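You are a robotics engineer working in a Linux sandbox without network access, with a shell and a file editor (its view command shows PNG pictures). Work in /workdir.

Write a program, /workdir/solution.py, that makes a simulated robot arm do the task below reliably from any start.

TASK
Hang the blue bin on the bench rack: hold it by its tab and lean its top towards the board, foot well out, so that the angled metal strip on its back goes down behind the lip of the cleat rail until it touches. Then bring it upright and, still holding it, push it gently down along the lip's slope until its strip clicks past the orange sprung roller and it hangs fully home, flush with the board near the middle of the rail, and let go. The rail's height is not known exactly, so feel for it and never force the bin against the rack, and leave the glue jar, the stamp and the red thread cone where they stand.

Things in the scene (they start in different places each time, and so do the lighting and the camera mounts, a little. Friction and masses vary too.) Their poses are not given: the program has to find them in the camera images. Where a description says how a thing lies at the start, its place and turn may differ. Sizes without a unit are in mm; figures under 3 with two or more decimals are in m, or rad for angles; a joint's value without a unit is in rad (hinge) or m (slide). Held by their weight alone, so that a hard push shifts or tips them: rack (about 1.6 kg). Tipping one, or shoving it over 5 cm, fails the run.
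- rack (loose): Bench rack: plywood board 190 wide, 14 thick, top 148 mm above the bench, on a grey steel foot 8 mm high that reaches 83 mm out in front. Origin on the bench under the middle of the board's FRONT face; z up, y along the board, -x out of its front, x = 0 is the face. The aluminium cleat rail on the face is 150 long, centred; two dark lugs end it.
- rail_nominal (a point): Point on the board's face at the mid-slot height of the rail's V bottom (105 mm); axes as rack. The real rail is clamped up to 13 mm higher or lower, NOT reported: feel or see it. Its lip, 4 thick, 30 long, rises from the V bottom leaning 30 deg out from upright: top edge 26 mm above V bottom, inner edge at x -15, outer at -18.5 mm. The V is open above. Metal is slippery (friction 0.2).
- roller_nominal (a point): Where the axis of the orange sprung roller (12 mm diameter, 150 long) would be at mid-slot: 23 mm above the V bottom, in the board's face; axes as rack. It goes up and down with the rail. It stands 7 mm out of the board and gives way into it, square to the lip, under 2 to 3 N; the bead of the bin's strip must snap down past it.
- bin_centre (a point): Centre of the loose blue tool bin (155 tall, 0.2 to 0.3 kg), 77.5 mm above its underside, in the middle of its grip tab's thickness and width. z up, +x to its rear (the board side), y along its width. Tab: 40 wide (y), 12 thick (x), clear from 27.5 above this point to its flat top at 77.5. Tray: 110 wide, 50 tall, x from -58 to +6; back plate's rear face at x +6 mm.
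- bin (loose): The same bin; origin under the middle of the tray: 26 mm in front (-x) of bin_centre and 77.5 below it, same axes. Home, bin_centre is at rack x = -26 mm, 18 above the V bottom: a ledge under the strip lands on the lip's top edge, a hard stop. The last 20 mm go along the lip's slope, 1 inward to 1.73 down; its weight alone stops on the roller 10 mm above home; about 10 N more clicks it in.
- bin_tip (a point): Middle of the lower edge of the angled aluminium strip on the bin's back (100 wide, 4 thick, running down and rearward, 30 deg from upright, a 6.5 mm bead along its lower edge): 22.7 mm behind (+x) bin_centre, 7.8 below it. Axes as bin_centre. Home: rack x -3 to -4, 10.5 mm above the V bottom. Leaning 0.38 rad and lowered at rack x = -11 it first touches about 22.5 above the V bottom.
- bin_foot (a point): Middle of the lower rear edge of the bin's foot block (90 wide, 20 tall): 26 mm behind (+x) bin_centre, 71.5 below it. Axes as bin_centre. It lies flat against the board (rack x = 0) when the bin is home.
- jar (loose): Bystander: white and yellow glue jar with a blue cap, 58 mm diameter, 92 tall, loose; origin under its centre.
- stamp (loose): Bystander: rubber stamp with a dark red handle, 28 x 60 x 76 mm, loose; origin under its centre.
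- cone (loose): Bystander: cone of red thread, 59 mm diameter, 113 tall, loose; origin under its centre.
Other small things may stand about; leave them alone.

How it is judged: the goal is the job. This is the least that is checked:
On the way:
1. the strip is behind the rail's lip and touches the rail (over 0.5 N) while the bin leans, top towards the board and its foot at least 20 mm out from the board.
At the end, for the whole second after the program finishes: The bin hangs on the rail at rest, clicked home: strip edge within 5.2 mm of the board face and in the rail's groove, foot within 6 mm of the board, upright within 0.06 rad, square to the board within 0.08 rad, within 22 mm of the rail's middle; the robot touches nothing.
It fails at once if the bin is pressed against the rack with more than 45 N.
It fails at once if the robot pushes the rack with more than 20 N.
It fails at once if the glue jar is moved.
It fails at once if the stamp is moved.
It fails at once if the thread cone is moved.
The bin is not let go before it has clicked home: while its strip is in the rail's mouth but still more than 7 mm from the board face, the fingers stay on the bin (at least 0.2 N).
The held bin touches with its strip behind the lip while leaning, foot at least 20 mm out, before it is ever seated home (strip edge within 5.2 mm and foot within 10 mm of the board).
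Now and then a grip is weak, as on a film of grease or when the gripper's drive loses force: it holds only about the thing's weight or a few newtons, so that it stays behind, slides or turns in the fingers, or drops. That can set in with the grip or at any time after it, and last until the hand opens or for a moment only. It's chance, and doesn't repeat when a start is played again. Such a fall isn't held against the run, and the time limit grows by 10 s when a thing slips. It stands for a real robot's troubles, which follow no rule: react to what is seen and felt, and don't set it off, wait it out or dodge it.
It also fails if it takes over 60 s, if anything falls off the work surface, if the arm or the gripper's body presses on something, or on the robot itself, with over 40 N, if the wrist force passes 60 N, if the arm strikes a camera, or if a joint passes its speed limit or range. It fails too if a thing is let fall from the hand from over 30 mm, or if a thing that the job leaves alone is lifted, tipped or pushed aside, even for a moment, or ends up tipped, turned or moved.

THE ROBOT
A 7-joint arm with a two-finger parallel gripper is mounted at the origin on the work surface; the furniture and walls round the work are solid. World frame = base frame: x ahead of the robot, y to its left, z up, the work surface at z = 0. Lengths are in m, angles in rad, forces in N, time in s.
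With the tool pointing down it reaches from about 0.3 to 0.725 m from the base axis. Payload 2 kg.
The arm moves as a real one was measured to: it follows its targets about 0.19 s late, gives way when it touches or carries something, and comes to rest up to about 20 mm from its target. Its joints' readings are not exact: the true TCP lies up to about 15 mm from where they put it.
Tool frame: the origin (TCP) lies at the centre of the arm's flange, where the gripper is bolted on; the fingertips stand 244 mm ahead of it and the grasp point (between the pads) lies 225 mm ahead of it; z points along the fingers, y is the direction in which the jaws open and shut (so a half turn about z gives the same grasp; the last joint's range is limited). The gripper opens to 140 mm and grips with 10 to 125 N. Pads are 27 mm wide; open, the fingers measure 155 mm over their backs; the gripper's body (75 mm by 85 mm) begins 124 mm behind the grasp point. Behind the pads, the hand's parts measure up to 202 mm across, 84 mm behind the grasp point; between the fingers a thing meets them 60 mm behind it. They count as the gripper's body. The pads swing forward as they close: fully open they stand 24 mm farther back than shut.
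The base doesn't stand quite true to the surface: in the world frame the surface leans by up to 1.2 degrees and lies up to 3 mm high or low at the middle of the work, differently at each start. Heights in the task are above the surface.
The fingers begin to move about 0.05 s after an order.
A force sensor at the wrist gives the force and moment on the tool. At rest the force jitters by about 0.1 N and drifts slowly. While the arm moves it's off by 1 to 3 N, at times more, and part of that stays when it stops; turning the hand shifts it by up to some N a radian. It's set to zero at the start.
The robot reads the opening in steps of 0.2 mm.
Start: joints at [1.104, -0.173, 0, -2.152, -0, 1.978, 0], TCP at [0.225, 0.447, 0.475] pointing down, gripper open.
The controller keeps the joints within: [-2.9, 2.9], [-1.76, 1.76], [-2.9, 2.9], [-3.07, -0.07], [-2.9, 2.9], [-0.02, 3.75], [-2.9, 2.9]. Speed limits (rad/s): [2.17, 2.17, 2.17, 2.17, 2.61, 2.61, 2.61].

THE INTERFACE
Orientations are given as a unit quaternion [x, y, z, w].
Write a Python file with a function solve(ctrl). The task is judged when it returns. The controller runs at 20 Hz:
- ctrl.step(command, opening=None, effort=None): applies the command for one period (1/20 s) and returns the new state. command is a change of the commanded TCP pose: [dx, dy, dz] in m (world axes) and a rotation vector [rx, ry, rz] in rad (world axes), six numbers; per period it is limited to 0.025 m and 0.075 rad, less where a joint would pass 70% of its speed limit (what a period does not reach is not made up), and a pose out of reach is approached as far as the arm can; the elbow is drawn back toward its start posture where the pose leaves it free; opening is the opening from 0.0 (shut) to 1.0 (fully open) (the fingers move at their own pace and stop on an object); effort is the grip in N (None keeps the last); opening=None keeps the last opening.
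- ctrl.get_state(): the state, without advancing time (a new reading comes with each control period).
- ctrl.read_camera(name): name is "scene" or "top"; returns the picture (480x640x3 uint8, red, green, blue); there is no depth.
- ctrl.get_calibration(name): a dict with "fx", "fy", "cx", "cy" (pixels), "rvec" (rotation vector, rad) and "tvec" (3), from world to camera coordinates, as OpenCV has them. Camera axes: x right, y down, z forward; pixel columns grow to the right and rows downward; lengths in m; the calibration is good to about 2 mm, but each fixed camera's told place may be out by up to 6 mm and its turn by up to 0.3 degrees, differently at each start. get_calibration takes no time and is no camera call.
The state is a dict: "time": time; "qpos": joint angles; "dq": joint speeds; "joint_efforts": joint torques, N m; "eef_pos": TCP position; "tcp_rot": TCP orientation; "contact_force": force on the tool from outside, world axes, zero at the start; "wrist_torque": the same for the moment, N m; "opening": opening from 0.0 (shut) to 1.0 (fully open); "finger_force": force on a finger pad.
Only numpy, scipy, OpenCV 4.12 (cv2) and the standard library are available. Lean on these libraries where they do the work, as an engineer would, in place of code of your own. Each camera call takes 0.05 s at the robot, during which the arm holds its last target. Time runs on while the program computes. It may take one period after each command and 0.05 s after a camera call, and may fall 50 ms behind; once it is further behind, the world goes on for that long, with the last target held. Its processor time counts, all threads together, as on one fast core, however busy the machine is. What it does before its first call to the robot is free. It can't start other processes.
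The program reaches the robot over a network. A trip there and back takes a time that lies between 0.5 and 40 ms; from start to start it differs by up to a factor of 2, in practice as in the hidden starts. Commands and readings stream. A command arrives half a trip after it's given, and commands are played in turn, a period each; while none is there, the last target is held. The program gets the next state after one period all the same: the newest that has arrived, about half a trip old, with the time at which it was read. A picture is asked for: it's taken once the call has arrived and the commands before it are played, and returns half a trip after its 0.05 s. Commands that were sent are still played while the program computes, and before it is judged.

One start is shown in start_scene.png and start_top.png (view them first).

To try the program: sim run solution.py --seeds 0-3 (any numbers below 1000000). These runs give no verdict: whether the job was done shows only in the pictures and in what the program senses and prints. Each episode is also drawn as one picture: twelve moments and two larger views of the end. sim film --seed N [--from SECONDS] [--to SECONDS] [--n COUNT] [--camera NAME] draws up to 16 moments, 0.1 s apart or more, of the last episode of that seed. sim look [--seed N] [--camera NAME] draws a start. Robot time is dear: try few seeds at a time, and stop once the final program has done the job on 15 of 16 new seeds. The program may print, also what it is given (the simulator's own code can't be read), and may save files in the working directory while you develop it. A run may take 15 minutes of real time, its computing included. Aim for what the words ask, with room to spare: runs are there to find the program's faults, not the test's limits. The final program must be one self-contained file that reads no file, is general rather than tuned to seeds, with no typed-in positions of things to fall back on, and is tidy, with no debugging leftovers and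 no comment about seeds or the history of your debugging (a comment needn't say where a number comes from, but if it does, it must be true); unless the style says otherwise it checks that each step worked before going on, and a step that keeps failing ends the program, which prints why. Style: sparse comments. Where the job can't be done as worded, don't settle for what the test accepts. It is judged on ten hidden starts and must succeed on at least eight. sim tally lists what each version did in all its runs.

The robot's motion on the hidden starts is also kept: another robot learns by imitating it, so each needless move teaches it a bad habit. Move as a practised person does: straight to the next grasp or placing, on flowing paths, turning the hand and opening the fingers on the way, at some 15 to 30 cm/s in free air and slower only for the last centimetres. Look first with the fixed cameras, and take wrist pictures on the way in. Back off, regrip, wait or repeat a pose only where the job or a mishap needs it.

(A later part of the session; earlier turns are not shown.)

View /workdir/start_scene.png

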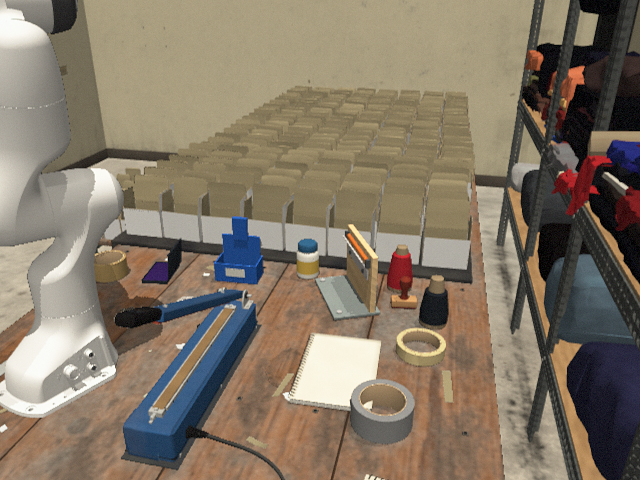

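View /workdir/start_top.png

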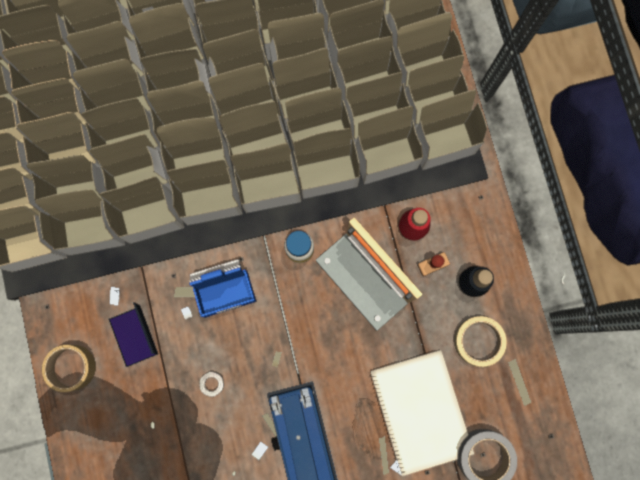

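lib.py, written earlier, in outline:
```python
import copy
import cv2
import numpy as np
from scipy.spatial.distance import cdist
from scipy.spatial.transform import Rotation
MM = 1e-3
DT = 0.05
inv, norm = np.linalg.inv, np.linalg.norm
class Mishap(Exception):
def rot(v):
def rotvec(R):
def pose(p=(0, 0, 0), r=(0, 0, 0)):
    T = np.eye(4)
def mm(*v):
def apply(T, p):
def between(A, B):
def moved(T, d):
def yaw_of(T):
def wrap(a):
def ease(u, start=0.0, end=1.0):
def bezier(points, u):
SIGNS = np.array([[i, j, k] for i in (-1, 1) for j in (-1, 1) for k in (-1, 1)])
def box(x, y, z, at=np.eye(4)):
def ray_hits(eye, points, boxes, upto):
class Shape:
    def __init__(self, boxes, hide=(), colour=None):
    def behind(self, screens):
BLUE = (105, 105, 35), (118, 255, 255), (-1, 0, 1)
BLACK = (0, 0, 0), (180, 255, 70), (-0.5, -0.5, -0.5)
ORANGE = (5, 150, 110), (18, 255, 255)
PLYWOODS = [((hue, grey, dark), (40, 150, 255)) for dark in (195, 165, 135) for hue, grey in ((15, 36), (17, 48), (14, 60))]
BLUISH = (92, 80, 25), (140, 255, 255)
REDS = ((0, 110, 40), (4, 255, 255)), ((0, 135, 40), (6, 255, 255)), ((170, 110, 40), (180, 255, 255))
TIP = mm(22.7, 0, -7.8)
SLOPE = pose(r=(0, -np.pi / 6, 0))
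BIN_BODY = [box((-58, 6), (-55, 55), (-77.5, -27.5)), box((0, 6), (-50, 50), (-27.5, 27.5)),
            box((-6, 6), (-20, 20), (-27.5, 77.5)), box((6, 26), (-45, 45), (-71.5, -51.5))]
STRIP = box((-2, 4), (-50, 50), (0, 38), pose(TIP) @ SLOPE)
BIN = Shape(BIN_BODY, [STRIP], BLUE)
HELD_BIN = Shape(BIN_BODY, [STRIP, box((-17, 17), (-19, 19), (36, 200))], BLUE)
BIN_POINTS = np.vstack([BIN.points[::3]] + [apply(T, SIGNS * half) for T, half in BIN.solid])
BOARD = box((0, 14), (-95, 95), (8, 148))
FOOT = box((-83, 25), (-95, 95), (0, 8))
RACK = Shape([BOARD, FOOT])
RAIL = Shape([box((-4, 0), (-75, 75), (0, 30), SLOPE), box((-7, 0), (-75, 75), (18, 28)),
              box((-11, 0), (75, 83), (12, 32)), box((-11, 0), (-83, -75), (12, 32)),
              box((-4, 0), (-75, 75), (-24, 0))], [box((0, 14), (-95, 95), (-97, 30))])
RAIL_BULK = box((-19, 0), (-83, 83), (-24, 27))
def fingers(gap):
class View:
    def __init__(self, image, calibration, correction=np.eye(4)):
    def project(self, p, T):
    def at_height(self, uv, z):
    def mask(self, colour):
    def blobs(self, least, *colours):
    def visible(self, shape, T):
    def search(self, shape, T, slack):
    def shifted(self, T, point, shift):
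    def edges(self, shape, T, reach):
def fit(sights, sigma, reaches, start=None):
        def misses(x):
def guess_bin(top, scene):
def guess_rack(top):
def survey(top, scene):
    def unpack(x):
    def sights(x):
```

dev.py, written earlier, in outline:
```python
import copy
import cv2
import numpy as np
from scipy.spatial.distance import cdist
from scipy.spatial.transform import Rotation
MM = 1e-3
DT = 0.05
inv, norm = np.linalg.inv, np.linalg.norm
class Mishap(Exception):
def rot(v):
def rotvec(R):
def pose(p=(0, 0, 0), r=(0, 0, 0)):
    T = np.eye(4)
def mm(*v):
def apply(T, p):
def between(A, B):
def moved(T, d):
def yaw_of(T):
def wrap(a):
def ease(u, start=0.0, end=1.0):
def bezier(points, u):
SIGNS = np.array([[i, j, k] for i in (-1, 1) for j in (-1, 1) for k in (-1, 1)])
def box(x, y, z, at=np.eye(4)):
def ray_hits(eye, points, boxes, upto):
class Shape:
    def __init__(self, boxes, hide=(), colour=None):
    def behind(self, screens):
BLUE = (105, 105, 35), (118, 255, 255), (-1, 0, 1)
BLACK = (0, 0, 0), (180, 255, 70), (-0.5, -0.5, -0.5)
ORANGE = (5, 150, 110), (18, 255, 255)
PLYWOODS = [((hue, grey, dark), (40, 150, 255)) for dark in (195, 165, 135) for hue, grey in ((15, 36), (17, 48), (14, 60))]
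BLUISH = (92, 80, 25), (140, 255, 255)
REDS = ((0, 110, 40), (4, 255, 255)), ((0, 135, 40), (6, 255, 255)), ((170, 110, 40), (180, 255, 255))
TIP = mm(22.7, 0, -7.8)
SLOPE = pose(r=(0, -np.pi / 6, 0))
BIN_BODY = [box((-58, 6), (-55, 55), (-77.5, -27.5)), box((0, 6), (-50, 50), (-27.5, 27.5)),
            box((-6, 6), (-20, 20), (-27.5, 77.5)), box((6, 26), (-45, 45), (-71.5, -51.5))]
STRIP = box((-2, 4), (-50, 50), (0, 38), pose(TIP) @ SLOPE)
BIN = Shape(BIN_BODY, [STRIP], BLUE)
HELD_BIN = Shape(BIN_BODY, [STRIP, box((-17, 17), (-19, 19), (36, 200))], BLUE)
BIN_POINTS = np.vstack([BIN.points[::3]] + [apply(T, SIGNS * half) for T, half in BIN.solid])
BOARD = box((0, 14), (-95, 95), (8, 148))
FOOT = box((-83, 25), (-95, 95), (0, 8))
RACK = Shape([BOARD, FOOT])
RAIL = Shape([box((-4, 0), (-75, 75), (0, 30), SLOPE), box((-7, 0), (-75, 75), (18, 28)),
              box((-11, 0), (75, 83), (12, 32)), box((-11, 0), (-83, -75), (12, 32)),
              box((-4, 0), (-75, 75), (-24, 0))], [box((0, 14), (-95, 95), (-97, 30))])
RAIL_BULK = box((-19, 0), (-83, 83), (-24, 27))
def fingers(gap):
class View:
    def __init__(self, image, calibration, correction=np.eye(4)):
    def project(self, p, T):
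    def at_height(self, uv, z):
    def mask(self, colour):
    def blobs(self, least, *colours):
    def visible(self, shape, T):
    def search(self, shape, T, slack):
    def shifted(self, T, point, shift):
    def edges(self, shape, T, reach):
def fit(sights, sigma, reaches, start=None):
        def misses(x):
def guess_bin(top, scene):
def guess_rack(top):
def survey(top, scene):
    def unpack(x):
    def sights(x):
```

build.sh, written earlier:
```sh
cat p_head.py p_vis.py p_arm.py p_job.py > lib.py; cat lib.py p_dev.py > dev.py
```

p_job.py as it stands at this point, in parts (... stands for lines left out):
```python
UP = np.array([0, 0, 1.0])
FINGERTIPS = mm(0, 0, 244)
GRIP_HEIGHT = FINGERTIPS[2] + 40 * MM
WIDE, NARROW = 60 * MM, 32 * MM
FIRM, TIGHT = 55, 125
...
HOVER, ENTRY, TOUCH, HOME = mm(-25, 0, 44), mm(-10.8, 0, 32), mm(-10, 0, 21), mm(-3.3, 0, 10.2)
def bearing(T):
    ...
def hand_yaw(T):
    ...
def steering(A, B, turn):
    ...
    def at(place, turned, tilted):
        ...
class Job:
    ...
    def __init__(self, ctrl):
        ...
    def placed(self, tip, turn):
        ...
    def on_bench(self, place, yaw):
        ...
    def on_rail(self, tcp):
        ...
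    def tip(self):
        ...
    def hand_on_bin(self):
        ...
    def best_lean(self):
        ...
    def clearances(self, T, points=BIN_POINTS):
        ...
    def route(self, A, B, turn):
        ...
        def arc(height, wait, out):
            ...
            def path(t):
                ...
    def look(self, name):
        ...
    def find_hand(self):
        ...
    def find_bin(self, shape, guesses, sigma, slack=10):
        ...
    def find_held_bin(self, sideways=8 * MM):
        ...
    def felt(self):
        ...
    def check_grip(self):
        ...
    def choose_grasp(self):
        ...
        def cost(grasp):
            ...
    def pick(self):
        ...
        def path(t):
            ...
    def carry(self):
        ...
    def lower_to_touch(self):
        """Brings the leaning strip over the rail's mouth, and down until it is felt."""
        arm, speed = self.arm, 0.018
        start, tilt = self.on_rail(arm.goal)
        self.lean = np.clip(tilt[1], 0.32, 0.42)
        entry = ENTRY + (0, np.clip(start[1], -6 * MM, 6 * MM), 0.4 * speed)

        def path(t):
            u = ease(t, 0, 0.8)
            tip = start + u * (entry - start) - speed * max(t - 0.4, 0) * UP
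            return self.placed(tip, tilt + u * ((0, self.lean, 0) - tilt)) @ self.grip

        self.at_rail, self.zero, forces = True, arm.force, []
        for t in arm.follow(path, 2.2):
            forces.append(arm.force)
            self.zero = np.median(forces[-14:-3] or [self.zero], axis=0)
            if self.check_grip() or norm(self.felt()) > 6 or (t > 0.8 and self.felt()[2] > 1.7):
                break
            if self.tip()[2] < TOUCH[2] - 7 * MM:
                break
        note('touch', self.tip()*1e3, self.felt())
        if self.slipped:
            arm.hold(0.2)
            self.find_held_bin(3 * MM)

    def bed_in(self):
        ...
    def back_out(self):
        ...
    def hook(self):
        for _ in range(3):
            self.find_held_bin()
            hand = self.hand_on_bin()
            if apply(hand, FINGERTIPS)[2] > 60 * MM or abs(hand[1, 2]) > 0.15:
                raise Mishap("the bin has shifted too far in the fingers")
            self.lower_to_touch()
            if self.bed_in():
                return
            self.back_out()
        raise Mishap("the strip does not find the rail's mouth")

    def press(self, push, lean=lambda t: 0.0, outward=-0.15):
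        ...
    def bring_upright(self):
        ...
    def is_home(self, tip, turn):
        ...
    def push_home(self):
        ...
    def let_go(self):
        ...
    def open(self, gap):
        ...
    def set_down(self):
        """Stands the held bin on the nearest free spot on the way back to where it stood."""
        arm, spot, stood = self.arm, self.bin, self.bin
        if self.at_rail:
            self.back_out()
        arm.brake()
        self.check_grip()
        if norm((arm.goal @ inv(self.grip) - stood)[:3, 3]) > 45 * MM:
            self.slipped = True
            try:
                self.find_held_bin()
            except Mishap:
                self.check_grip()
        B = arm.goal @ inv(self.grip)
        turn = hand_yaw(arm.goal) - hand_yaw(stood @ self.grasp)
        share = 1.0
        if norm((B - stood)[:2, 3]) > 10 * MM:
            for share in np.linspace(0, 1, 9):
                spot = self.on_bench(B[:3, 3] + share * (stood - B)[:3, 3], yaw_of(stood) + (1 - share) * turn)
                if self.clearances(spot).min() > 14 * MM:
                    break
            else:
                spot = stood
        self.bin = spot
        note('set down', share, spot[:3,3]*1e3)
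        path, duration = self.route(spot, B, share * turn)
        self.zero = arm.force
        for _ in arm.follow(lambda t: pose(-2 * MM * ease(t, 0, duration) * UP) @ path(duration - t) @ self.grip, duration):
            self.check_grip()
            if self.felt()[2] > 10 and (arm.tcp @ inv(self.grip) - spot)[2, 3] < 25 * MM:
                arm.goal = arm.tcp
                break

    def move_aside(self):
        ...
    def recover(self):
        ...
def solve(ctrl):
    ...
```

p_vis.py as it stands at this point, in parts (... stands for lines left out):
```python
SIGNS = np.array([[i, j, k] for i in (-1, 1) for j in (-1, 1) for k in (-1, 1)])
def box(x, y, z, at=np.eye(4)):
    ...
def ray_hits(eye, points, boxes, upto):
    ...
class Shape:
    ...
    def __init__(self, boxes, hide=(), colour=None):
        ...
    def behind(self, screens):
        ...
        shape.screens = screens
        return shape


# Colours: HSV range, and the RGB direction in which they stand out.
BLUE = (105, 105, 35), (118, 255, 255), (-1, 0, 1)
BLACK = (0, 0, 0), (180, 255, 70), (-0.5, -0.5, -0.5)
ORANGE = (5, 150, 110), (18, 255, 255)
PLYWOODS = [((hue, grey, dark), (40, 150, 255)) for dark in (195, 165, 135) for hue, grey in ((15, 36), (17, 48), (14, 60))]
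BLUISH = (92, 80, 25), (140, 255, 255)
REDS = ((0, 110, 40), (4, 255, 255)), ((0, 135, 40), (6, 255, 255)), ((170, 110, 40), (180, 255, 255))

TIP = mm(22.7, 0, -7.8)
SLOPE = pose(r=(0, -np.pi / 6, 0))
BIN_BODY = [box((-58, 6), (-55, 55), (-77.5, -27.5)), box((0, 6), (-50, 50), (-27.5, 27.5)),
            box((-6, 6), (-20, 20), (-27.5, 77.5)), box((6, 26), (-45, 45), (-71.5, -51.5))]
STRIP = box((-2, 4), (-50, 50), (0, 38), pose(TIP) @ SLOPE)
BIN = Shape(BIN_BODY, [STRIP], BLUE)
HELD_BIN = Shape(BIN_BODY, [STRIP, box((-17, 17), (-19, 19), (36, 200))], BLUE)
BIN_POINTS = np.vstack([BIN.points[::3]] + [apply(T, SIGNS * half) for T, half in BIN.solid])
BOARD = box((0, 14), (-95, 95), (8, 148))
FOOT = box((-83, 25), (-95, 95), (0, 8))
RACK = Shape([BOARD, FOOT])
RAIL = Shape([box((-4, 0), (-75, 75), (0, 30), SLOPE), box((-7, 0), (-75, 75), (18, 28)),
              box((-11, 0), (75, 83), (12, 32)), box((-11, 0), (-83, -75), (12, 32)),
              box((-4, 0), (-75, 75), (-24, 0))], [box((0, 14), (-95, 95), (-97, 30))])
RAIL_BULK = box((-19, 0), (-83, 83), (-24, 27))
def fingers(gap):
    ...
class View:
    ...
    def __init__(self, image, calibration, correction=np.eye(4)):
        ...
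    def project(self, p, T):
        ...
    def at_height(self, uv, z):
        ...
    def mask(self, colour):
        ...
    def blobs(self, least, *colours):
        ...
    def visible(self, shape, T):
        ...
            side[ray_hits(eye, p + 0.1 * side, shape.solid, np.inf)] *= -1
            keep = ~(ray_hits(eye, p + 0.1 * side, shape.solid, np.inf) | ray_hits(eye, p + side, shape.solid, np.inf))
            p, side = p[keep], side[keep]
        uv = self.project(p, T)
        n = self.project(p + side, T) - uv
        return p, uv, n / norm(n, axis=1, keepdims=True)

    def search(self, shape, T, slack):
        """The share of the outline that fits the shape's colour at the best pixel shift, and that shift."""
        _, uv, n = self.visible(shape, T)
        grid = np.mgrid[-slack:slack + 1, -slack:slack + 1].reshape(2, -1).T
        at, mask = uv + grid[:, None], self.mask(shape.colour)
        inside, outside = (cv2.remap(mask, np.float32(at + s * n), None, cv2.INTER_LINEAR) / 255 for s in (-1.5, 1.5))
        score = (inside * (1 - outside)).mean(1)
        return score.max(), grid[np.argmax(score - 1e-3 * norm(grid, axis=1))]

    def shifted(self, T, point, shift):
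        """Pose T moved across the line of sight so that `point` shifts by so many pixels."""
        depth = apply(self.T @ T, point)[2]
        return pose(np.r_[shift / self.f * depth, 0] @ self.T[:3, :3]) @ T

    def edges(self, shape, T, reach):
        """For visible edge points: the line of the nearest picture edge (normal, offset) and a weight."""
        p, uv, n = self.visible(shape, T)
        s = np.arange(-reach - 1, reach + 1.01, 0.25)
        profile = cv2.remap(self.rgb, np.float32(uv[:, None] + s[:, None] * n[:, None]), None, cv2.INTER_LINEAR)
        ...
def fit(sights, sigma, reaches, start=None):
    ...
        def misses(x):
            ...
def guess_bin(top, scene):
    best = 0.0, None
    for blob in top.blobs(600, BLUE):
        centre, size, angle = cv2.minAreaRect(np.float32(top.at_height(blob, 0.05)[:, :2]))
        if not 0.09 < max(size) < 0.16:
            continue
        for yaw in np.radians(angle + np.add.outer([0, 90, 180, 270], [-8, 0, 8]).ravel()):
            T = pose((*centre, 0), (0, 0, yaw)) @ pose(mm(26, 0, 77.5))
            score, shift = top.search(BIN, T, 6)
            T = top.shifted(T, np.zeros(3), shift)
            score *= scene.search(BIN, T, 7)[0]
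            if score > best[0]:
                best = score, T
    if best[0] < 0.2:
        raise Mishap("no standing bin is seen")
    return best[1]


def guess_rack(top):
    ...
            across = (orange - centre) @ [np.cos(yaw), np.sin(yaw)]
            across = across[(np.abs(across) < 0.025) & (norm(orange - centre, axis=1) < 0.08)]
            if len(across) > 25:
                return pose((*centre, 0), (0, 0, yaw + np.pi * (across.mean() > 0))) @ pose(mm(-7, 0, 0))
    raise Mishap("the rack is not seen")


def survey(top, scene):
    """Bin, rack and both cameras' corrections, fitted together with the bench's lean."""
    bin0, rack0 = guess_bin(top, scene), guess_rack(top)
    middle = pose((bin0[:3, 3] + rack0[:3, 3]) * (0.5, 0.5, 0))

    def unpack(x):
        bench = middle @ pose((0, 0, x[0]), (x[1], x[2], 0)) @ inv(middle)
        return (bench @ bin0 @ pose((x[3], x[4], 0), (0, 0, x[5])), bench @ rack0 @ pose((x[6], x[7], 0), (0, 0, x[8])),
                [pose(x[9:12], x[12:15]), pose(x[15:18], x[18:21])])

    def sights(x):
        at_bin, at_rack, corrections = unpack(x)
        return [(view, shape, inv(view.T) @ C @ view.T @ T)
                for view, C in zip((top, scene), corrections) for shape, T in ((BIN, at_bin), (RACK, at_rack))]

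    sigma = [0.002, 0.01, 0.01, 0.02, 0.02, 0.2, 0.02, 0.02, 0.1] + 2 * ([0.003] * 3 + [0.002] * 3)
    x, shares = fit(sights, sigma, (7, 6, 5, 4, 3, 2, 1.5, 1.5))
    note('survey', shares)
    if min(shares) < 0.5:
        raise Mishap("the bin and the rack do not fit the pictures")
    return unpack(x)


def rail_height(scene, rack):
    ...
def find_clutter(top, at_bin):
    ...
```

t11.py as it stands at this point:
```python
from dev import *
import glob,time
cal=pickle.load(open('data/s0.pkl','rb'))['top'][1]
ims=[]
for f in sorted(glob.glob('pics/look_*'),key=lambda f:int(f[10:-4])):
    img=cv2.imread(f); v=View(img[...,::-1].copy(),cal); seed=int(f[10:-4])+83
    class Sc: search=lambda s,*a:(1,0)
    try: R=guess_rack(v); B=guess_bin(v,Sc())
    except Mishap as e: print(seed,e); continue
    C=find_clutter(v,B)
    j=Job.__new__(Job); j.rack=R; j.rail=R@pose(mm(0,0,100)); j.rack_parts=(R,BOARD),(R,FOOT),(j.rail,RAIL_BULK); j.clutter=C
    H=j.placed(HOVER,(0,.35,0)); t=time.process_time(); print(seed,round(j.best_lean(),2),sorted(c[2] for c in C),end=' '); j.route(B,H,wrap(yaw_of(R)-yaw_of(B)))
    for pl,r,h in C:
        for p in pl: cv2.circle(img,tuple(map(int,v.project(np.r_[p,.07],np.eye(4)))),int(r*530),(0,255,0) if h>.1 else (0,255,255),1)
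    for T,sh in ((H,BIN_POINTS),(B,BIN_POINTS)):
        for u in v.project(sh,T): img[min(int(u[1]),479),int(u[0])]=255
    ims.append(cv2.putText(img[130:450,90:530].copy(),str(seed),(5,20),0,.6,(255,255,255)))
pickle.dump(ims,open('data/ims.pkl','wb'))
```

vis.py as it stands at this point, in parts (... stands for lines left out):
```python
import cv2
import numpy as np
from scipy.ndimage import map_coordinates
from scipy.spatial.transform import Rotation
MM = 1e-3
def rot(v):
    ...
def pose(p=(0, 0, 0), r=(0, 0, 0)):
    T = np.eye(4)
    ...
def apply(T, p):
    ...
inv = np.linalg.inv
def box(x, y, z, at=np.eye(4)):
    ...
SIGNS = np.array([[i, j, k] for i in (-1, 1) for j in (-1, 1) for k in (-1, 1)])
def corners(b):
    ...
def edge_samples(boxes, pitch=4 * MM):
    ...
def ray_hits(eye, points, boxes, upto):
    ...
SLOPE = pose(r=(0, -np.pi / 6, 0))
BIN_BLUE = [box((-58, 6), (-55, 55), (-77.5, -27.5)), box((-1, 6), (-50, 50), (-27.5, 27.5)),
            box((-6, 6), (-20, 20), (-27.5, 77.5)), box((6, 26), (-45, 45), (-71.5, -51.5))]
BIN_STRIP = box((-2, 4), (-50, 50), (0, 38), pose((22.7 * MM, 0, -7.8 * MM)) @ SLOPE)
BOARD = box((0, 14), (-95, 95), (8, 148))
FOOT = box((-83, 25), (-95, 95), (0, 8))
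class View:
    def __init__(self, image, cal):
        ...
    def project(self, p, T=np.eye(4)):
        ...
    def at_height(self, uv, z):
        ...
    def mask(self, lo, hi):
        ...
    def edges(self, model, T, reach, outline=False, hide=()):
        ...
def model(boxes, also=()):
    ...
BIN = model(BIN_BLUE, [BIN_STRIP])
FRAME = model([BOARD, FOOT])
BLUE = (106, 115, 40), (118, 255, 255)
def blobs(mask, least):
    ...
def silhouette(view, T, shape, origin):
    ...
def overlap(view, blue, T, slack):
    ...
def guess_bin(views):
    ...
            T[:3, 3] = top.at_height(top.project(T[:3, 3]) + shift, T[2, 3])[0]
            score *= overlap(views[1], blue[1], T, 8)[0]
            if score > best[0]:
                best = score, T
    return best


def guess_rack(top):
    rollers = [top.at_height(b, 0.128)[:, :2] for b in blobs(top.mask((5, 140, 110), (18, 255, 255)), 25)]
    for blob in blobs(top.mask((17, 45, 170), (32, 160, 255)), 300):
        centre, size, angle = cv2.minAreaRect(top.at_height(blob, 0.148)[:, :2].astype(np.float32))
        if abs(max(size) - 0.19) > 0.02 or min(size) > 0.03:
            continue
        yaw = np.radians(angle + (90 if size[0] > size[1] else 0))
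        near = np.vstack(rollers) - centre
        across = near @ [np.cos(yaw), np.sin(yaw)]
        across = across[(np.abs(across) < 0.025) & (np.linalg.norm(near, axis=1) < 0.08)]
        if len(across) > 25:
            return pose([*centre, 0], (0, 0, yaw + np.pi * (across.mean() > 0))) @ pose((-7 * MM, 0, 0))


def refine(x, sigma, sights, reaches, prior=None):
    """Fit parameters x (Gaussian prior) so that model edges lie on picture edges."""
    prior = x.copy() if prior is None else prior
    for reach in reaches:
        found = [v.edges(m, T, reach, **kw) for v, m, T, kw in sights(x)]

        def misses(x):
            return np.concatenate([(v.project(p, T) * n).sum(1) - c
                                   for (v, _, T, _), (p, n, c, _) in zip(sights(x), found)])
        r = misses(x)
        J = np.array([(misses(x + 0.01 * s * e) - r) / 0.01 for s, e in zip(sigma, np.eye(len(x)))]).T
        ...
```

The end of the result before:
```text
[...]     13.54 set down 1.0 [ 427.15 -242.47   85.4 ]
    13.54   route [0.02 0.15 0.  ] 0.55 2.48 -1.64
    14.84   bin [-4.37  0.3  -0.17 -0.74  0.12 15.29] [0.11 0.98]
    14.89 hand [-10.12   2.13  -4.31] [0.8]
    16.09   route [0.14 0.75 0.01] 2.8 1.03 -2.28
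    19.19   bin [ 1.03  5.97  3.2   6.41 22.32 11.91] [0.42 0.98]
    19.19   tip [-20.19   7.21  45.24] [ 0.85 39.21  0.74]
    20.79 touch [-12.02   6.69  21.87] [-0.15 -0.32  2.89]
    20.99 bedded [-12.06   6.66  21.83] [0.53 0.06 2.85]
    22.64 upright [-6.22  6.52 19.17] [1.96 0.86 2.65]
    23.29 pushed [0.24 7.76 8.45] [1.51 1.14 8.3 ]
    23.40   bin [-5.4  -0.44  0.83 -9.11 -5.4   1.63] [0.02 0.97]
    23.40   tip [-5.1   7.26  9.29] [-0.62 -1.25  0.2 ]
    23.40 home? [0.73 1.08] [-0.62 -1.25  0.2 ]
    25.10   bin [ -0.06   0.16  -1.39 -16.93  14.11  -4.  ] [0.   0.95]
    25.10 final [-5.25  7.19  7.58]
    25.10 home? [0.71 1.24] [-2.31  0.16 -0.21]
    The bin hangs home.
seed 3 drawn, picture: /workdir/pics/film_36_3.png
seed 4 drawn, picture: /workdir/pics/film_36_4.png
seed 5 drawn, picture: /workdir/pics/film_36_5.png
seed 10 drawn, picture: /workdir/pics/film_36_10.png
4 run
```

```bash
cd /workdir; python3 - <<'E'
s=open('p_job.py').read()
s=s.replace("            self.back_out()\n        raise","            if self.tip()[2] < ENTRY[2] + 1 * MM or norm(self.felt()) > 2:\n                self.back_out()\n        raise")
s=s.replace("        entry = ENTRY + (0, np.clip(start[1], -6 * MM, 6 * MM), 0.4 * speed)\n","        entry = np.array([ENTRY[0], np.clip(start[1], -6 * MM, 6 * MM), min(start[2], ENTRY[2] + 0.4 * speed)])\n")
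open('p_job.py','w').write(s)
E
sh build.sh; cat > t12.py <<'E'
import lib,glob,pickle,numpy as np
from lib import *
from multiprocessing import Pool
lib.note=lambda *a:None
np.set_printoptions(precision=1,suppress=True,linewidth=200)
def one(f):
    L=pickle.load(open(f,'rb')); S=L['shots'][:2]; r=np.random.default_rng(1); out=[]; ref=None
    for k in range(13):
        V=[]; g=r.uniform(.85,1.12)*r.uniform(.95,1.05,3) if k else 1
        for s in S:
            u=lambda m:(lambda v:v/norm(v)*m)(r.normal(size=3))*(k>0)
            V.append(View(np.clip(s['img']*g,0,255).astype(np.uint8),s['cal'],pose(u(.006),u(.005))))
        try:
            B,R,C=survey(*V); V[1].T=C[1]@V[1].T; h=rail_height(V[1],R)
        except Mishap as e: out.append(str(e)); continue
        px=np.r_[V[1].project(mm(0,0,148),R),V[1].project(mm(0,0,77),B),h*400,yaw_of(R)*100,yaw_of(B)*30]
        if ref is None: ref=px
        elif np.abs(px-ref).max()>1: out.append((px-ref).round(1).tolist())
    return f,out
if __name__=='__main__':
    with Pool(4) as p:
        for o in p.map(one,sorted(glob.glob('data/k*.pkl'))): print(*o)
E
OMP_NUM_THREADS=1 python3 t12.py
```

```text
data/k1118.pkl ['the bin and the rack do not fit the pictures']
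data/k1211.pkl []
data/k1707.pkl ['the bin and the rack do not fit the pictures', 'the bin and the rack do not fit the pictures', 'the bin and the rack do not fit the pictures', 'the bin and the rack do not fit the pictures', 'the bin and the rack do not fit the pictures']
data/k4082.pkl []
data/k4333.pkl []
data/k5116.pkl [[-3.6, 0.6, -0.3, 0.6, -0.5, -1.4, -0.3], 'the bin and the rack do not fit the pictures', [-3.7, 0.5, -0.3, 0.5, -0.6, -1.5, -0.4], [-3.7, 0.6, -0.3, 0.7, -0.4, -1.0, -0.3], 'the bin and the rack do not fit the pictures']
data/k5650.pkl []
data/k5782.pkl ['the roller is not seen']
data/k6476.pkl []
data/k6752.pkl []
data/k6755.pkl ['the bin and the rack do not fit the pictures']
data/k8285.pkl ['the bin and the rack do not fit the pictures']
data/k9065.pkl ['the bin and the rack do not fit the pictures']
data/k9094.pkl ['the rack is not seen']
data/k9274.pkl []
data/k9807.pkl []
```

```bash
cd /workdir; python3 - <<'E'
s=open('p_vis.py').read()
a=s.index("    def search"); b=s.index("    def shifted")
s=s[:a]+'''    def search(self, shape, T, slack):
        """The share of the shape's edges that the picture shows at the best pixel shift, and that shift."""
        _, uv, n = self.visible(shape, T)
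        grid = np.mgrid[-slack:slack + 1, -slack:slack + 1].reshape(2, -1).T
        image, step = (self.mask(shape.colour), 1.5) if shape.colour else (self.rgb, 0.8)
        inside, outside = (cv2.remap(image, np.float32(uv + grid[:, None] + s * n), None, cv2.INTER_LINEAR)
                           for s in (-step, step))
        if shape.colour:
            score = (inside / 255 * (1 - outside / 255)).mean(1)
        else:
            score = np.minimum(norm(inside - outside, axis=2) / 60, 1).mean(1)
        return score.max(), grid[np.argmax(score - 1e-3 * norm(grid, axis=1))]

'''+s[b:]
s=s.replace("scene.search(BIN, T, 7)","scene.search(BIN, T, 10)")
s=s.replace("    x, shares = fit(sights, sigma, (7, 6, 5, 4, 3, 2, 1.5, 1.5))","    right, down = scene.search(RACK, rack0, 11)[1] / scene.f\n    x, shares = fit(sights, sigma, (4, 3, 3, 2, 2, 1.5, 1.5), np.r_[np.zeros(18), -down, right, 0])")
s=s.replace("    middle = pose(","    rack0 = top.shifted(rack0, mm(0, 0, 148), top.search(RACK, rack0, 3)[1])\n    middle = pose(")
open('p_vis.py','w').write(s)
E
sh build.sh; OMP_NUM_THREADS=1 python3 t12.py
```

```text
data/k1118.pkl []
data/k1211.pkl []
data/k1707.pkl []
data/k4082.pkl []
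data/k4333.pkl []
data/k5116.pkl []
data/k5650.pkl []
data/k5782.pkl []
data/k6476.pkl []
data/k6752.pkl []
data/k6755.pkl []
data/k8285.pkl []
data/k9065.pkl []
data/k9094.pkl ['the rack is not seen']
data/k9274.pkl []
data/k9807.pkl []
```

```bash
cd /workdir; cat > t13.py <<'E'
from dev import *
import glob
from multiprocessing import Pool
cal=pickle.load(open('data/s0.pkl','rb'))['top'][1]
def one(f):
    img=cv2.imread(f)[...,::-1]; r=np.random.default_rng(int(f[10:-4])); ref=None; out=[]
    for k in range(5):
        g=r.uniform(.85,1.1)*r.uniform(.96,1.04,3) if k else 1
        v=View(np.clip(img*g,0,255).astype(np.uint8),cal)
        try: R=guess_rack(v)
        except Mishap: out.append((g,v.hsv[tuple(v.project(mm(7,0,148),ref).astype(int)[::-1])])); continue
        if ref is None: ref=R
        elif norm(between(ref,R))>.03 or norm(between(ref,R)[:3])>.006: out.append(between(ref,R))
    return f,out
with Pool(4) as p:
    for f,o in p.map(one,glob.glob('pics/look_*')):
        if o: print(f,o)
E
OMP_NUM_THREADS=1 python3 t13.py
```

```text
pics/look_18.png [(array([1.11, 1.12, 1.04]), array([ 30,  72, 255], dtype=uint8))]
pics/look_126.png [(array([0.88, 0.82, 0.88]), array([ 14,  75, 217], dtype=uint8))]
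pics/look_93.png [(array([0.98, 1.05, 1.01]), array([ 31,  70, 243], dtype=uint8)), (array([1.  , 1.08, 1.08]), array([ 32,  61, 249], dtype=uint8))]
pics/look_28.png [(array([1.1 , 1.09, 1.02]), array([ 25,  90, 255], dtype=uint8))]
```

```bash
cd /workdir; python3 - <<'E'
s=open('p_vis.py').read()
a=s.index("def guess_rack"); b=s.index("def survey")
s=s[:a]+'''def guess_rack(top):
    """The rack, from a streak that is the board's top or the roller, whichever way round fits best."""
    best = 0.0, None
    for colour, length, x, z in ((PLYWOOD, 0.19, 0.007, 0.148), (ORANGE, 0.15, -0.003, 0.13)):
        for blob in top.blobs(80, colour):
            centre, size, angle = cv2.minAreaRect(np.float32(top.at_height(blob, z)[:, :2]))
            if abs(max(size) - length) > 0.02 or min(size) > 0.026:
                continue
            for yaw in np.radians(angle + 90 * (size[0] > size[1]) + np.array([0, 180])):
                T = pose((*centre, 0), (0, 0, yaw)) @ pose((-x, 0, 0))
                score, shift = top.search(RACK, T, 4)
                if score > best[0]:
                    best = score, top.shifted(T, mm(0, 0, 148), shift)
    note('rack guess', float(best[0]))
    if best[0] < 0.4:
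        raise Mishap("the rack is not seen")
    return best[1]


'''+s[b:]
s=s.replace("    rack0 = top.shifted(rack0, mm(0, 0, 148), top.search(RACK, rack0, 3)[1])\n","")
import re
s=re.sub(r"PLYWOODS = .*","PLYWOOD = (15, 42, 185), (40, 150, 255)",s)
s=s.replace("ORANGE = (5, 150, 110), (18, 255, 255)","ORANGE = (5, 140, 110), (19, 255, 255)")
open('p_vis.py','w').write(s)
E
sh build.sh; sed -i 's/^from dev import \*/from lib import *\nimport pickle,lib\nSC=[]\nlib.note=lambda *a:SC.append(a[1])/; s/    return f,out/    return f,out+([min(SC[-5:])] if min(SC[-5:])<.62 else [])/' t13.py; OMP_NUM_THREADS=1 python3 t13.py;  OMP_NUM_THREADS=1 python3 t12.py | grep -v '\[\]'
cat > t14.py <<'E'
from lib import *
import pickle,lib,glob
lib.note=lambda *a:None
cal=pickle.load(open('data/s0.pkl','rb'))['top'][1]; out=[]
for f in glob.glob('pics/look_*'):
    v=View(cv2.imread(f)[...,::-1].copy(),cal); R=guess_rack(v)
    out.append((yaw_of(R),v.search(RACK,R,1)[0],v.search(RACK,R@pose(mm(14,0,0),(0,0,np.pi)),5)[0]))
o=np.array(out); print(o.min(0),o.max(0),(o[:,1]-o[:,2]).min())
out=[]
for f in glob.glob('data/k*.pkl'):
    S=pickle.load(open(f,'rb'))['shots'][:2]; V=[View(s['img'],s['cal']) for s in S]; B=guess_bin(*V); sc=[]
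    for k in range(4):
        T=B@pose(mm(-26,0,0),(0,0,k*np.pi/2))@pose(mm(26,0,0)); a,sh=V[0].search(BIN,T,6); sc.append(a*V[1].search(BIN,V[0].shifted(T,np.zeros(3),sh),10)[0])
    print(np.round(sc,2),end='')
E
python3 t14.py
```

```text
pics/look_34.png [0.6162936091423035]
pics/look_44.png [0.5724958181381226]
pics/look_118.png [array([0.00534954, 0.00361096, 0.0007364 , 0.        , 0.        ,
       0.        ])]
[-1.18042198  0.62571722  0.45384032] [-0.58570922  0.98464262  0.81177968] -0.051312267780303955
[0.64 0.01 0.41 0.1 ][0.79 0.   0.38 0.05][0.62 0.02 0.3  0.06][0.8  0.06 0.16 0.04][0.75 0.06 0.23 0.04][0.86 0.06 0.22 0.13][0.78 0.01 0.32 0.07][0.46 0.03 0.18 0.05][0.74 0.02 0.24 0.07][0.63 0.07 0.17 0.04][0.8  0.05 0.21 0.12][0.81 0.05 0.17 0.18][0.82 0.07 0.19 0.05][0.74 0.01 0.2  0.11][0.69 0.01 0.19 0.1 ][0.87 0.02 0.28 0.07]
```

```bash
cd /workdir; python3 - <<'E'
s=open('p_vis.py').read()
s=s.replace('''                if score > best[0]:
                    best = score, top.shifted(T, mm(0, 0, 148), shift)
''','''                T = top.shifted(T, mm(0, 0, 148), shift)
                roller = np.float32(top.project([mm(-4, y, 130) for y in range(-70, 71, 10)], T))
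                score *= 0.5 + cv2.remap(orange, roller[None], None, cv2.INTER_NEAREST).mean() / 510
                if score > best[0]:
                    best = score, T
''').replace('''    best = 0.0, None
    for colour, length''','''    best, orange = (0.0, None), cv2.dilate(top.mask(ORANGE), np.ones((7, 7)))
    for colour, length''').replace("best[0] < 0.4:","best[0] < 0.35:")
open('p_vis.py','w').write(s)
E
cat >> build.sh <<'E'
python3 - <<'P'
import re
s=open('lib.py').read()
s=re.sub(r"(?m)^ *(note\(|chosen = ).*\n","",s)
open('solution.py','w').write(s)
P
E
sh build.sh; OMP_NUM_THREADS=1 python3 t13.py;  OMP_NUM_THREADS=1 python3 t12.py | grep -v '\[\]'; awk 'length>120{print FILENAME": "FNR}' solution.py; sed -n '/the job/,$p' solution.py
```

```text
pics/look_34.png [0.6162936091423035]
pics/look_44.png [0.5724958181381226]
pics/look_118.png [array([0.00534954, 0.00361096, 0.0007364 , 0.        , 0.        ,
       0.        ])]
solution.py: 625
solution.py: 809
solution.py: 819
solution.py: 846
# ---------------------------------------------------------------- the job

UP = np.array([0, 0, 1.0])
FINGERTIPS = mm(0, 0, 244)
GRIP_HEIGHT = FINGERTIPS[2] + 40 * MM
WIDE, NARROW = 60 * MM, 32 * MM
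FIRM, TIGHT = 55, 125
# Places of the strip's edge, from the V bottom in the rack's axes.
HOVER, ENTRY, TOUCH, HOME = mm(-25, 0, 44), mm(-10.8, 0, 32), mm(-10, 0, 21), mm(-3.3, 0, 10.2)


def bearing(T):
    return np.arctan2(T[1, 3], T[0, 3])


def hand_yaw(T):
    """The hand's yaw, counted so that the last joint stays within half a turn of its middle."""
    return bearing(T) - wrap(bearing(T) - yaw_of(T))


def steering(A, B, turn):
    """A function for poses from A to B, given the place and the shares made of the turn and of the tilt."""
    tilt = rotvec(rot(-turn * UP) @ B[:3, :3] @ A[:3, :3].T)

    def at(place, turned, tilted):
        T = pose(place)
        T[:3, :3] = rot(turn * turned * UP) @ rot(tilt * tilted) @ A[:3, :3]
        return T
    return at


class Job:
    """`error` is the hand's true place less its reading; `grip` is the TCP's reading in the held bin's frame."""

    def __init__(self, ctrl):
        self.ctrl, self.arm = ctrl, Arm(ctrl)
        self.corrections = dict(top=np.eye(4), scene=np.eye(4))
        top, scene = self.look("top"), self.look("scene")
        self.bin, self.rack, corrections = survey(top, scene)
        self.corrections = dict(zip(("top", "scene"), corrections))
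        top.T, scene.T = corrections[0] @ top.T, corrections[1] @ scene.T
        self.rail = self.rack @ pose(rail_height(scene, self.rack) * UP)
        self.rack_parts = (self.rack, BOARD), (self.rack, FOOT), (self.rail, RAIL_BULK)
        self.clutter = find_clutter(top, self.bin)
        self.high = self.arm.tcp[2, 3]
        self.error, self.zero = np.zeros(3), np.zeros(3)
        self.grasp, self.grip, self.slipped, self.at_rail = None, None, False, False
        self.lean = self.best_lean()

    # ---- geometry

    def placed(self, tip, turn):
        """The bin's pose with its strip's edge at `tip`, turned by a rotation vector in the rack's axes."""
        return self.rail @ pose(tip, turn) @ pose(-TIP)

    def on_bench(self, place, yaw):
        x, y, _ = apply(inv(self.rack), place)
        return self.rack @ pose((x, y, 77.5 * MM), (yaw - yaw_of(self.rack)) * UP)

    def on_rail(self, tcp):
        """The strip's edge and the bin's turn in the rail's frame, for a pose of the TCP."""
        T = inv(self.rail) @ tcp @ inv(self.grip)
        return apply(T, TIP), rotvec(T[:3, :3])

    def tip(self):
        return self.on_rail(self.arm.tcp)[0]

    def hand_on_bin(self):
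        """The hand's true pose in the held bin's frame."""
        return self.grip @ inv(self.arm.tcp) @ pose(self.error) @ self.arm.tcp

    def best_lean(self):
        """The largest lean that leaves the elbow some bend."""
        for lean in np.arange(0.35, 0.295, -0.01):
            T = self.placed(HOVER, (0, lean, 0))
            wrist = apply(T, (GRIP_HEIGHT + 0.107) * UP) - 0.333 * UP
            outward = np.cross(T[:3, 2], np.cross(wrist, T[:3, 2]))
            if norm(wrist - 0.088 * outward / norm(outward)) < 0.695:
                break
        return lean

    def clearances(self, T, points=BIN_POINTS):
        """The distances of a thing at pose T from the clutter (less the arm's sideways error) and the rack."""
        p = apply(T, points)
        heights = apply(inv(self.rack), p)[:, 2]
        gaps = [np.maximum(cdist(p[:, :2], places).min(1) - radius - 7 * MM, heights - height).min()
                for places, radius, height in self.clutter]
        gaps += [(np.abs(apply(inv(frame @ B), p)) - half).max(1).min() for frame, (B, half) in self.rack_parts]
        return np.array(gaps)

    def route(self, A, B, turn):
        """The lowest clear arc for the bin from A, on the bench, to B in the air, and its duration."""
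        at, a, b = steering(A, B, turn), A[:3, 3], B[:3, 3]
        far, tilt = norm((b - a)[:2]), norm(np.cross(A[:3, 2], B[:3, 2]))
        travel = max(far / 0.17, abs(turn) / 0.92 + 0.25, tilt / 0.22, 0.4)

        def arc(height, wait, out):
            rise, via = 0.35 + 5.5 * abs(height), b - out * self.rack[:3, 0]
            end = max(wait + travel, rise)

            def path(t):
                place = bezier([a, via, b], ease(t, wait, end))
                place[2] = a[2] + height * ease(t, 0, rise) + (b[2] - a[2] - height) * ease(t, max(end - 1, 0), end)
                return at(place, ease(t, wait, end - 0.2), ease(t, max(end - 1.5, wait), end))
            return path, end

        margins = np.minimum(12 * MM, np.minimum(self.clearances(A), self.clearances(B)) - 2 * MM)
        rises = (min(0.06, b[2] - a[2]), 0.15), (0.09, 0.2), (0.11, 0.25), (0.115, 0.45), (0.13, 0.45), (0.135, 0.75)
        choices = [(*rise, share * far) for rise in rises for share in (0.25, 0.08)] + [(0.02, 0.15, 0.2)]
        best = -np.inf
        for choice in choices:
            path, end = arc(*choice)
            room = min((self.clearances(path(t)) - margins).min() for t in np.linspace(0.08, 0.94, 24) * end)
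            if room > best + 1 * MM:
                best, result = room, (path, end)
            if room >= 0:
                break
        return result

    # ---- looking and feeling

    def look(self, name):
        """A picture, with the TCP's reading at the time it was taken."""
        arm = self.arm
        then, before = arm.time, arm.tcp
        image = self.ctrl.read_camera(name)
        arm.read(self.ctrl.get_state())
        view = View(image, self.ctrl.get_calibration(name), self.corrections[name])
        view.tcp = moved(before, (1 - 0.03 / max(arm.time - then, DT)) * between(before, arm.tcp))
        return view

    def find_hand(self):
        view = self.look("scene")
        to_hand = inv(pose(self.error) @ view.tcp) @ self.bin
        shape = fingers(self.arm.gap).behind([(to_hand @ B, half) for B, half in BIN_BODY])
        _, shift = view.search(shape, view.tcp, 9)
        axes = rot(bearing(view.tcp) * UP)
        start = (view.shifted(view.tcp, FINGERTIPS, shift) - view.tcp)[:3, 3] @ axes
        x, shares = fit(lambda x: [(view, shape, pose(axes @ x) @ view.tcp)], mm(4.5, 9, 3), (2, 1.5), start)
        if shares[0] > 0.5 and norm(x) < 0.03:
            self.error = axes @ x

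    def find_bin(self, shape, guesses, sigma, slack=10):
        """The bin's pose near the best of some guesses, and the scene view it was found in."""
        top, scene = self.look("top"), self.look("scene")
        (_, shift), T = max(((scene.search(shape, T, slack), T) for T in guesses(top, scene)), key=lambda f: f[0][0])
        start = np.r_[(inv(T) @ scene.shifted(T, np.zeros(3), shift))[:3, 3], 0, 0, 0]
        to_bin = inv(T @ pose(start[:3]))
        shape = shape.behind([(to_bin @ frame @ B, half) for frame, (B, half) in self.rack_parts])
        x, shares = fit(lambda x: [(view, shape, T @ pose(x[:3], x[3:])) for view in (top, scene)],
                        sigma, (4, 3, 2, 1.5, 1.5), start)
        if shares[1] < 0.62:
            raise Mishap("the bin is not seen where it should be")
        return T @ pose(x[:3], x[3:]), scene

    def find_held_bin(self, sideways=8 * MM):
        """Renews `grip` from the pictures."""
        slips = [np.eye(4)]
        if self.slipped:
            slips += [pose(mm(0, 0, 55), (roll, 0, 0)) @ pose(mm(0, 0, -70)) for roll in (0, -0.2, 0.2, -0.4, 0.4)]
        sigma = [8 * MM, sideways, 12 * MM, 0.1 if self.slipped else 0.03, 0.04, 0.015]
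        T, scene = self.find_bin(HELD_BIN, lambda _, scene: [scene.tcp @ inv(self.grip) @ S for S in slips], sigma)
        self.grip = inv(T) @ scene.tcp

    def felt(self):
        return (self.arm.force - self.zero) @ self.rail[:3, :3]

    def check_grip(self):
        """Squeezes harder and returns True when the grip first gives way."""
        arm = self.arm
        if arm.gap < 6 * MM:
            raise Mishap("the bin has left the fingers")
        if self.slipped or arm.state["finger_force"] > 0.8 * FIRM:
            return False
        self.slipped, arm.effort = True, TIGHT
        return True

    # ---- the steps

    def choose_grasp(self):
        """The TCP's pose in the bin's frame: of the two ways round, the one with less turning."""
        def cost(grasp):
            poses = self.arm.goal, self.bin @ grasp, self.placed(HOVER, np.zeros(3)) @ grasp
            yaws = np.array([hand_yaw(T) for T in poses])
            last_joint = np.abs([bearing(T) for T in poses] - yaws)[1:].max()
            return np.abs(np.diff(yaws)) @ (0.7, 1) + 100 * max(last_joint - 2.6, 0)

        grasps = [pose(GRIP_HEIGHT * UP, s * np.pi / 2 * UP) @ pose(r=(np.pi, 0, 0)) for s in (-1, 1)]
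        away = [between(self.arm.goal, self.bin @ grasp) for grasp in grasps]
        if norm(away[0][:2]) < 0.05:
            return grasps[np.argmin([norm(d[3:]) for d in away])]
        return min(grasps, key=cost)

    def pick(self):
        arm, grasp = self.arm, self.choose_grasp()
        gaps = [gap for gap in (WIDE, NARROW) if self.clearances(self.bin @ grasp, fingers(gap).points)[-3:].min() > 4 * MM]
        if not gaps:
            raise Mishap("there is no room for the fingers at the tab")
        A, B = arm.goal, pose(-self.error) @ self.bin @ grasp
        turn = hand_yaw(B) - hand_yaw(A)
        at, way = steering(A, B, turn), (B - A)[:3, 3]
        across, down = max(norm(way[:2]) / 0.21, abs(turn) / 0.85, 0.4), 0.4 + 10 * abs(way[2])
        end = across + 0.63 * down
        fix, fix_from = np.zeros(3), 0.0

        def path(t):
            flat = ease(t, 0, across)
            place = A[:3, 3] + way * (flat, flat, ease(t, max(end - down, 0), end))
            return at(place + fix * ease(t, fix_from, fix_from + 0.55), flat, flat)

        arm.opening, arm.effort = gaps[0], FIRM
        unseen, old = norm(way[:2]) > 0.05, self.error
        for t in arm.follow(path, end):
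            if unseen and t > across - 0.2:
                self.find_hand()
                fix, fix_from, unseen = old - self.error, t + 0.25, False
        self.grasp, self.grip, self.slipped = grasp, inv(self.bin) @ arm.goal, False
        arm.opening, before = 0.0, arm.gap
        for _ in range(24):
            arm.hold(DT)
            if arm.gap < 15 * MM and abs(before - arm.gap) < 0.3 * MM and arm.state["finger_force"] > 0.9 * FIRM:
                break
            before = arm.gap
        else:
            raise Mishap("the fingers have no firm grip on the tab")
        self.check_grip()

    def carry(self):
        arm, B = self.arm, self.placed(HOVER, (0, self.lean, 0))
        turn = hand_yaw(B @ self.grasp) - hand_yaw(self.bin @ self.grasp)
        path, duration = self.route(self.bin, B, turn)
        arm.load = 2.5
        for _ in arm.follow(lambda t: pose(-self.error) @ path(t) @ self.grasp, duration):
            self.grip = inv(pose(self.error) @ arm.goal @ inv(self.grasp)) @ arm.goal
            if self.check_grip():
                raise Mishap("the bin slipped on the way")

    def lower_to_touch(self):
        """Brings the leaning strip over the rail's mouth, and down until it is felt."""
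        arm, speed = self.arm, 0.018
        start, tilt = self.on_rail(arm.goal)
        self.lean = np.clip(tilt[1], 0.32, 0.42)
        entry = np.array([ENTRY[0], np.clip(start[1], -6 * MM, 6 * MM), min(start[2], ENTRY[2] + 0.4 * speed)])

        def path(t):
            u = ease(t, 0, 0.8)
            tip = start + u * (entry - start) - speed * max(t - 0.4, 0) * UP
            return self.placed(tip, tilt + u * ((0, self.lean, 0) - tilt)) @ self.grip

        self.at_rail, self.zero, forces = True, arm.force, []
        for t in arm.follow(path, 2.2):
            forces.append(arm.force)
            self.zero = np.median(forces[-14:-3] or [self.zero], axis=0)
            if self.check_grip() or norm(self.felt()) > 6 or (t > 0.8 and self.felt()[2] > 1.7):
                break
            if self.tip()[2] < TOUCH[2] - 7 * MM:
                break
        if self.slipped:
            arm.hold(0.2)
            self.find_held_bin(3 * MM)

    def bed_in(self):
        """Still leaning, lets the strip settle between lip and roller; True once it rests there."""
        resting = 0
        for _ in range(50):
            out, _, up = self.tip() - TOUCH
            if abs(out) > 6 * MM or not -6 * MM < up < 14 * MM:
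                break
            if resting >= 4:
                return abs(out) < 4 * MM and up < 6.5 * MM
            self.press(2.6, lambda t: self.lean, outward=0.25)
            resting = resting + 1 if self.felt()[2] > 1.4 and self.felt()[0] > -0.8 else 0
        return False

    def back_out(self):
        start, tilt = self.on_rail(self.arm.tcp)
        end = HOVER + (0, start[1], 0)
        via = start + mm(-15, 0, 0) if start[0] < -16 * MM else start + mm(-4, 0, 12)
        self.arm.go(lambda t: self.placed(bezier([start, via, end], ease(t, 0, 0.9)), tilt) @ self.grip, 0.9)
        self.at_rail = False
        self.check_grip()

    def hook(self):
        for _ in range(3):
            self.find_held_bin()
            hand = self.hand_on_bin()
            if apply(hand, FINGERTIPS)[2] > 60 * MM or abs(hand[1, 2]) > 0.15:
                raise Mishap("the bin has shifted too far in the fingers")
            self.lower_to_touch()
            if self.bed_in():
                return
            if self.tip()[2] < ENTRY[2] + 1 * MM or norm(self.felt()) > 2:
                self.back_out()
        raise Mishap("the strip does not find the rail's mouth")

    def press(self, push, lean=lambda t: 0.0, outward=-0.15):
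        """One period of bearing down with `push` newtons, giving way to the rail, at the pitch lean(time)."""
        arm, now = self.arm, self.arm.time
        self.check_grip()
        speed = np.clip((self.felt() - push * np.array([outward, 0, 1])) * mm(2.5, 0, 3), -0.024, 0.024)
        tip = self.on_rail(arm.goal)[0] + speed * DT
        arm.step(lambda t: self.placed(tip + speed * t, (0, lean(now + t), 0)) @ self.grip,
                 apply(self.rail, self.tip()))

    def bring_upright(self):
        start, duration = self.arm.time + LAG, 1.5
        while self.arm.time < start + duration:
            self.press(2.2, lambda t: self.lean * (1 - ease(t, start, start + duration)), outward=0.0)
        if abs(self.tip()[0] - TOUCH[0]) > 14 * MM:
            raise Mishap("the strip has left the rail's mouth")

    def is_home(self, tip, turn):
        """Whether the strip is well on from the roller to the stop, both inward and downward."""
        way = ((tip - TOUCH) / (HOME - TOUCH + (0, 1, 0)))[::2]
        return way.min() > 0.45 and 0.68 < way.mean() < 1.6 and norm(turn) < 0.1

    def push_home(self):
        for push in (13, 18, 22):
            heights = [self.tip()[2]]
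            while len(heights) < 60 and heights[0] - heights[-1] < 16 * MM:
                self.press(push)
                heights.append(self.tip()[2])
                needed = 8 if heights[0] - heights[-1] > 8 * MM else push - 1.5
                if len(heights) > 5 and heights[-5] - heights[-1] < 0.6 * MM and self.felt()[2] > needed:
                    break
            self.find_held_bin(2 * MM)
            if self.is_home(*self.on_rail(self.arm.tcp)):
                return
            if apply(self.hand_on_bin(), FINGERTIPS)[2] < 18 * MM:
                break
        raise Mishap("the strip does not click past the roller")

    def let_go(self):
        arm = self.arm
        A, hung = arm.goal, arm.tcp @ inv(self.grip)
        slack = between(A, pose(2 * MM * UP) @ arm.tcp)
        arm.go(lambda t: moved(A, slack * ease(t, 0, 0.25)), 0.25)
        self.open(NARROW)
        B = arm.goal
        arm.go(lambda t: pose(0.07 * ease(t, 0, 0.8) * self.rack[:3, 2]) @ B, 0.8)
        T = inv(self.rail) @ self.find_bin(BIN, lambda *_: [hung], [5 * MM, 2 * MM, 5 * MM, 0.02, 0.03, 0.01])[0]
        return self.is_home(apply(T, TIP), rotvec(T[:3, :3]))

    def open(self, gap):
        self.arm.opening, self.arm.load = gap, 0.0
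        for _ in range(30):
            self.arm.hold(DT)
            if self.arm.gap > gap - 8 * MM:
                return
        raise Mishap("the fingers do not open")

    # ---- after a mishap

    def set_down(self):
        """Stands the held bin on the nearest free spot on the way back to where it stood."""
        arm, spot, stood = self.arm, self.bin, self.bin
        if self.at_rail:
            self.back_out()
        arm.brake()
        self.check_grip()
        if norm((arm.goal @ inv(self.grip) - stood)[:3, 3]) > 45 * MM:
            self.slipped = True
            try:
                self.find_held_bin()
            except Mishap:
                self.check_grip()
        B = arm.goal @ inv(self.grip)
        turn = hand_yaw(arm.goal) - hand_yaw(stood @ self.grasp)
        share = 1.0
        if norm((B - stood)[:2, 3]) > 10 * MM:
            for share in np.linspace(0, 1, 9):
                spot = self.on_bench(B[:3, 3] + share * (stood - B)[:3, 3], yaw_of(stood) + (1 - share) * turn)
                if self.clearances(spot).min() > 14 * MM:
                    break
            else:
                spot = stood
        self.bin = spot
        path, duration = self.route(spot, B, share * turn)
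        self.zero = arm.force
        for _ in arm.follow(lambda t: pose(-2 * MM * ease(t, 0, duration) * UP) @ path(duration - t) @ self.grip, duration):
            self.check_grip()
            if self.felt()[2] > 10 and (arm.tcp @ inv(self.grip) - spot)[2, 3] < 25 * MM:
                arm.goal = arm.tcp
                break

    def move_aside(self):
        """Takes the empty hand up and out of the top camera's way."""
        A = self.arm.goal
        side = bearing(A) + 0.5
        B = pose((0.42 * np.cos(side), 0.42 * np.sin(side), self.high), (hand_yaw(A) + 0.5) * UP) @ pose(r=(np.pi, 0, 0))
        at, a, b = steering(A, B, 0.5), A[:3, 3], B[:3, 3]
        lift = 0.04 * A[:3, 2] if a[2] < self.high - 0.03 else 0
        points = [a, a - lift, np.r_[a[:2], max(a[2], self.high)] - lift, b]
        self.arm.go(lambda t: at(bezier(points, ease(t, 0, 1.8)), ease(t, 0.5, 1.8), ease(t, 0.5, 1.8)), 1.8)

    def recover(self):
        """Gets the bin standing on the bench, the hand open, and the bin's pose known."""
        arm = self.arm
        try:
            self.check_grip()
            self.set_down()
        except Mishap:
            arm.brake()
        near = norm((arm.tcp - self.bin)[:2, 3]) < 0.06
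        self.at_rail = False
        self.open(WIDE if near else NARROW)
        if near:
            arm.hold(0.2)
            try:
                guesses = [self.bin @ pose(r=yaw * UP) for yaw in (0, -0.2, 0.2)]
                self.bin, _ = self.find_bin(HELD_BIN, lambda *_: guesses, [0.015, 0.015, 0.001, 0.005, 0.005, 0.15], 8)
                self.find_hand()
                return
            except Mishap:
                pass
        self.move_aside()
        self.bin, _ = self.find_bin(BIN, lambda top, scene: [guess_bin(top, scene)], [0.02, 0.02, 0.005, 0.04, 0.04, 0.2], 7)


def solve(ctrl):
    try:
        job = Job(ctrl)
        for attempt in range(4):
            try:
                job.pick()
                job.carry()
                job.hook()
                job.bring_upright()
                job.push_home()
                break
            except Mishap as why:
                print(f"{job.arm.time:.1f} s: {why}")
                job.recover()
        else:
            raise Mishap("the attempts are used up")
        if not job.let_go():
            raise Mishap("the bin does not hang home after letting go")
        print("The bin hangs home.")
    except Mishap as why:
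        print("Stopped:", why)
```

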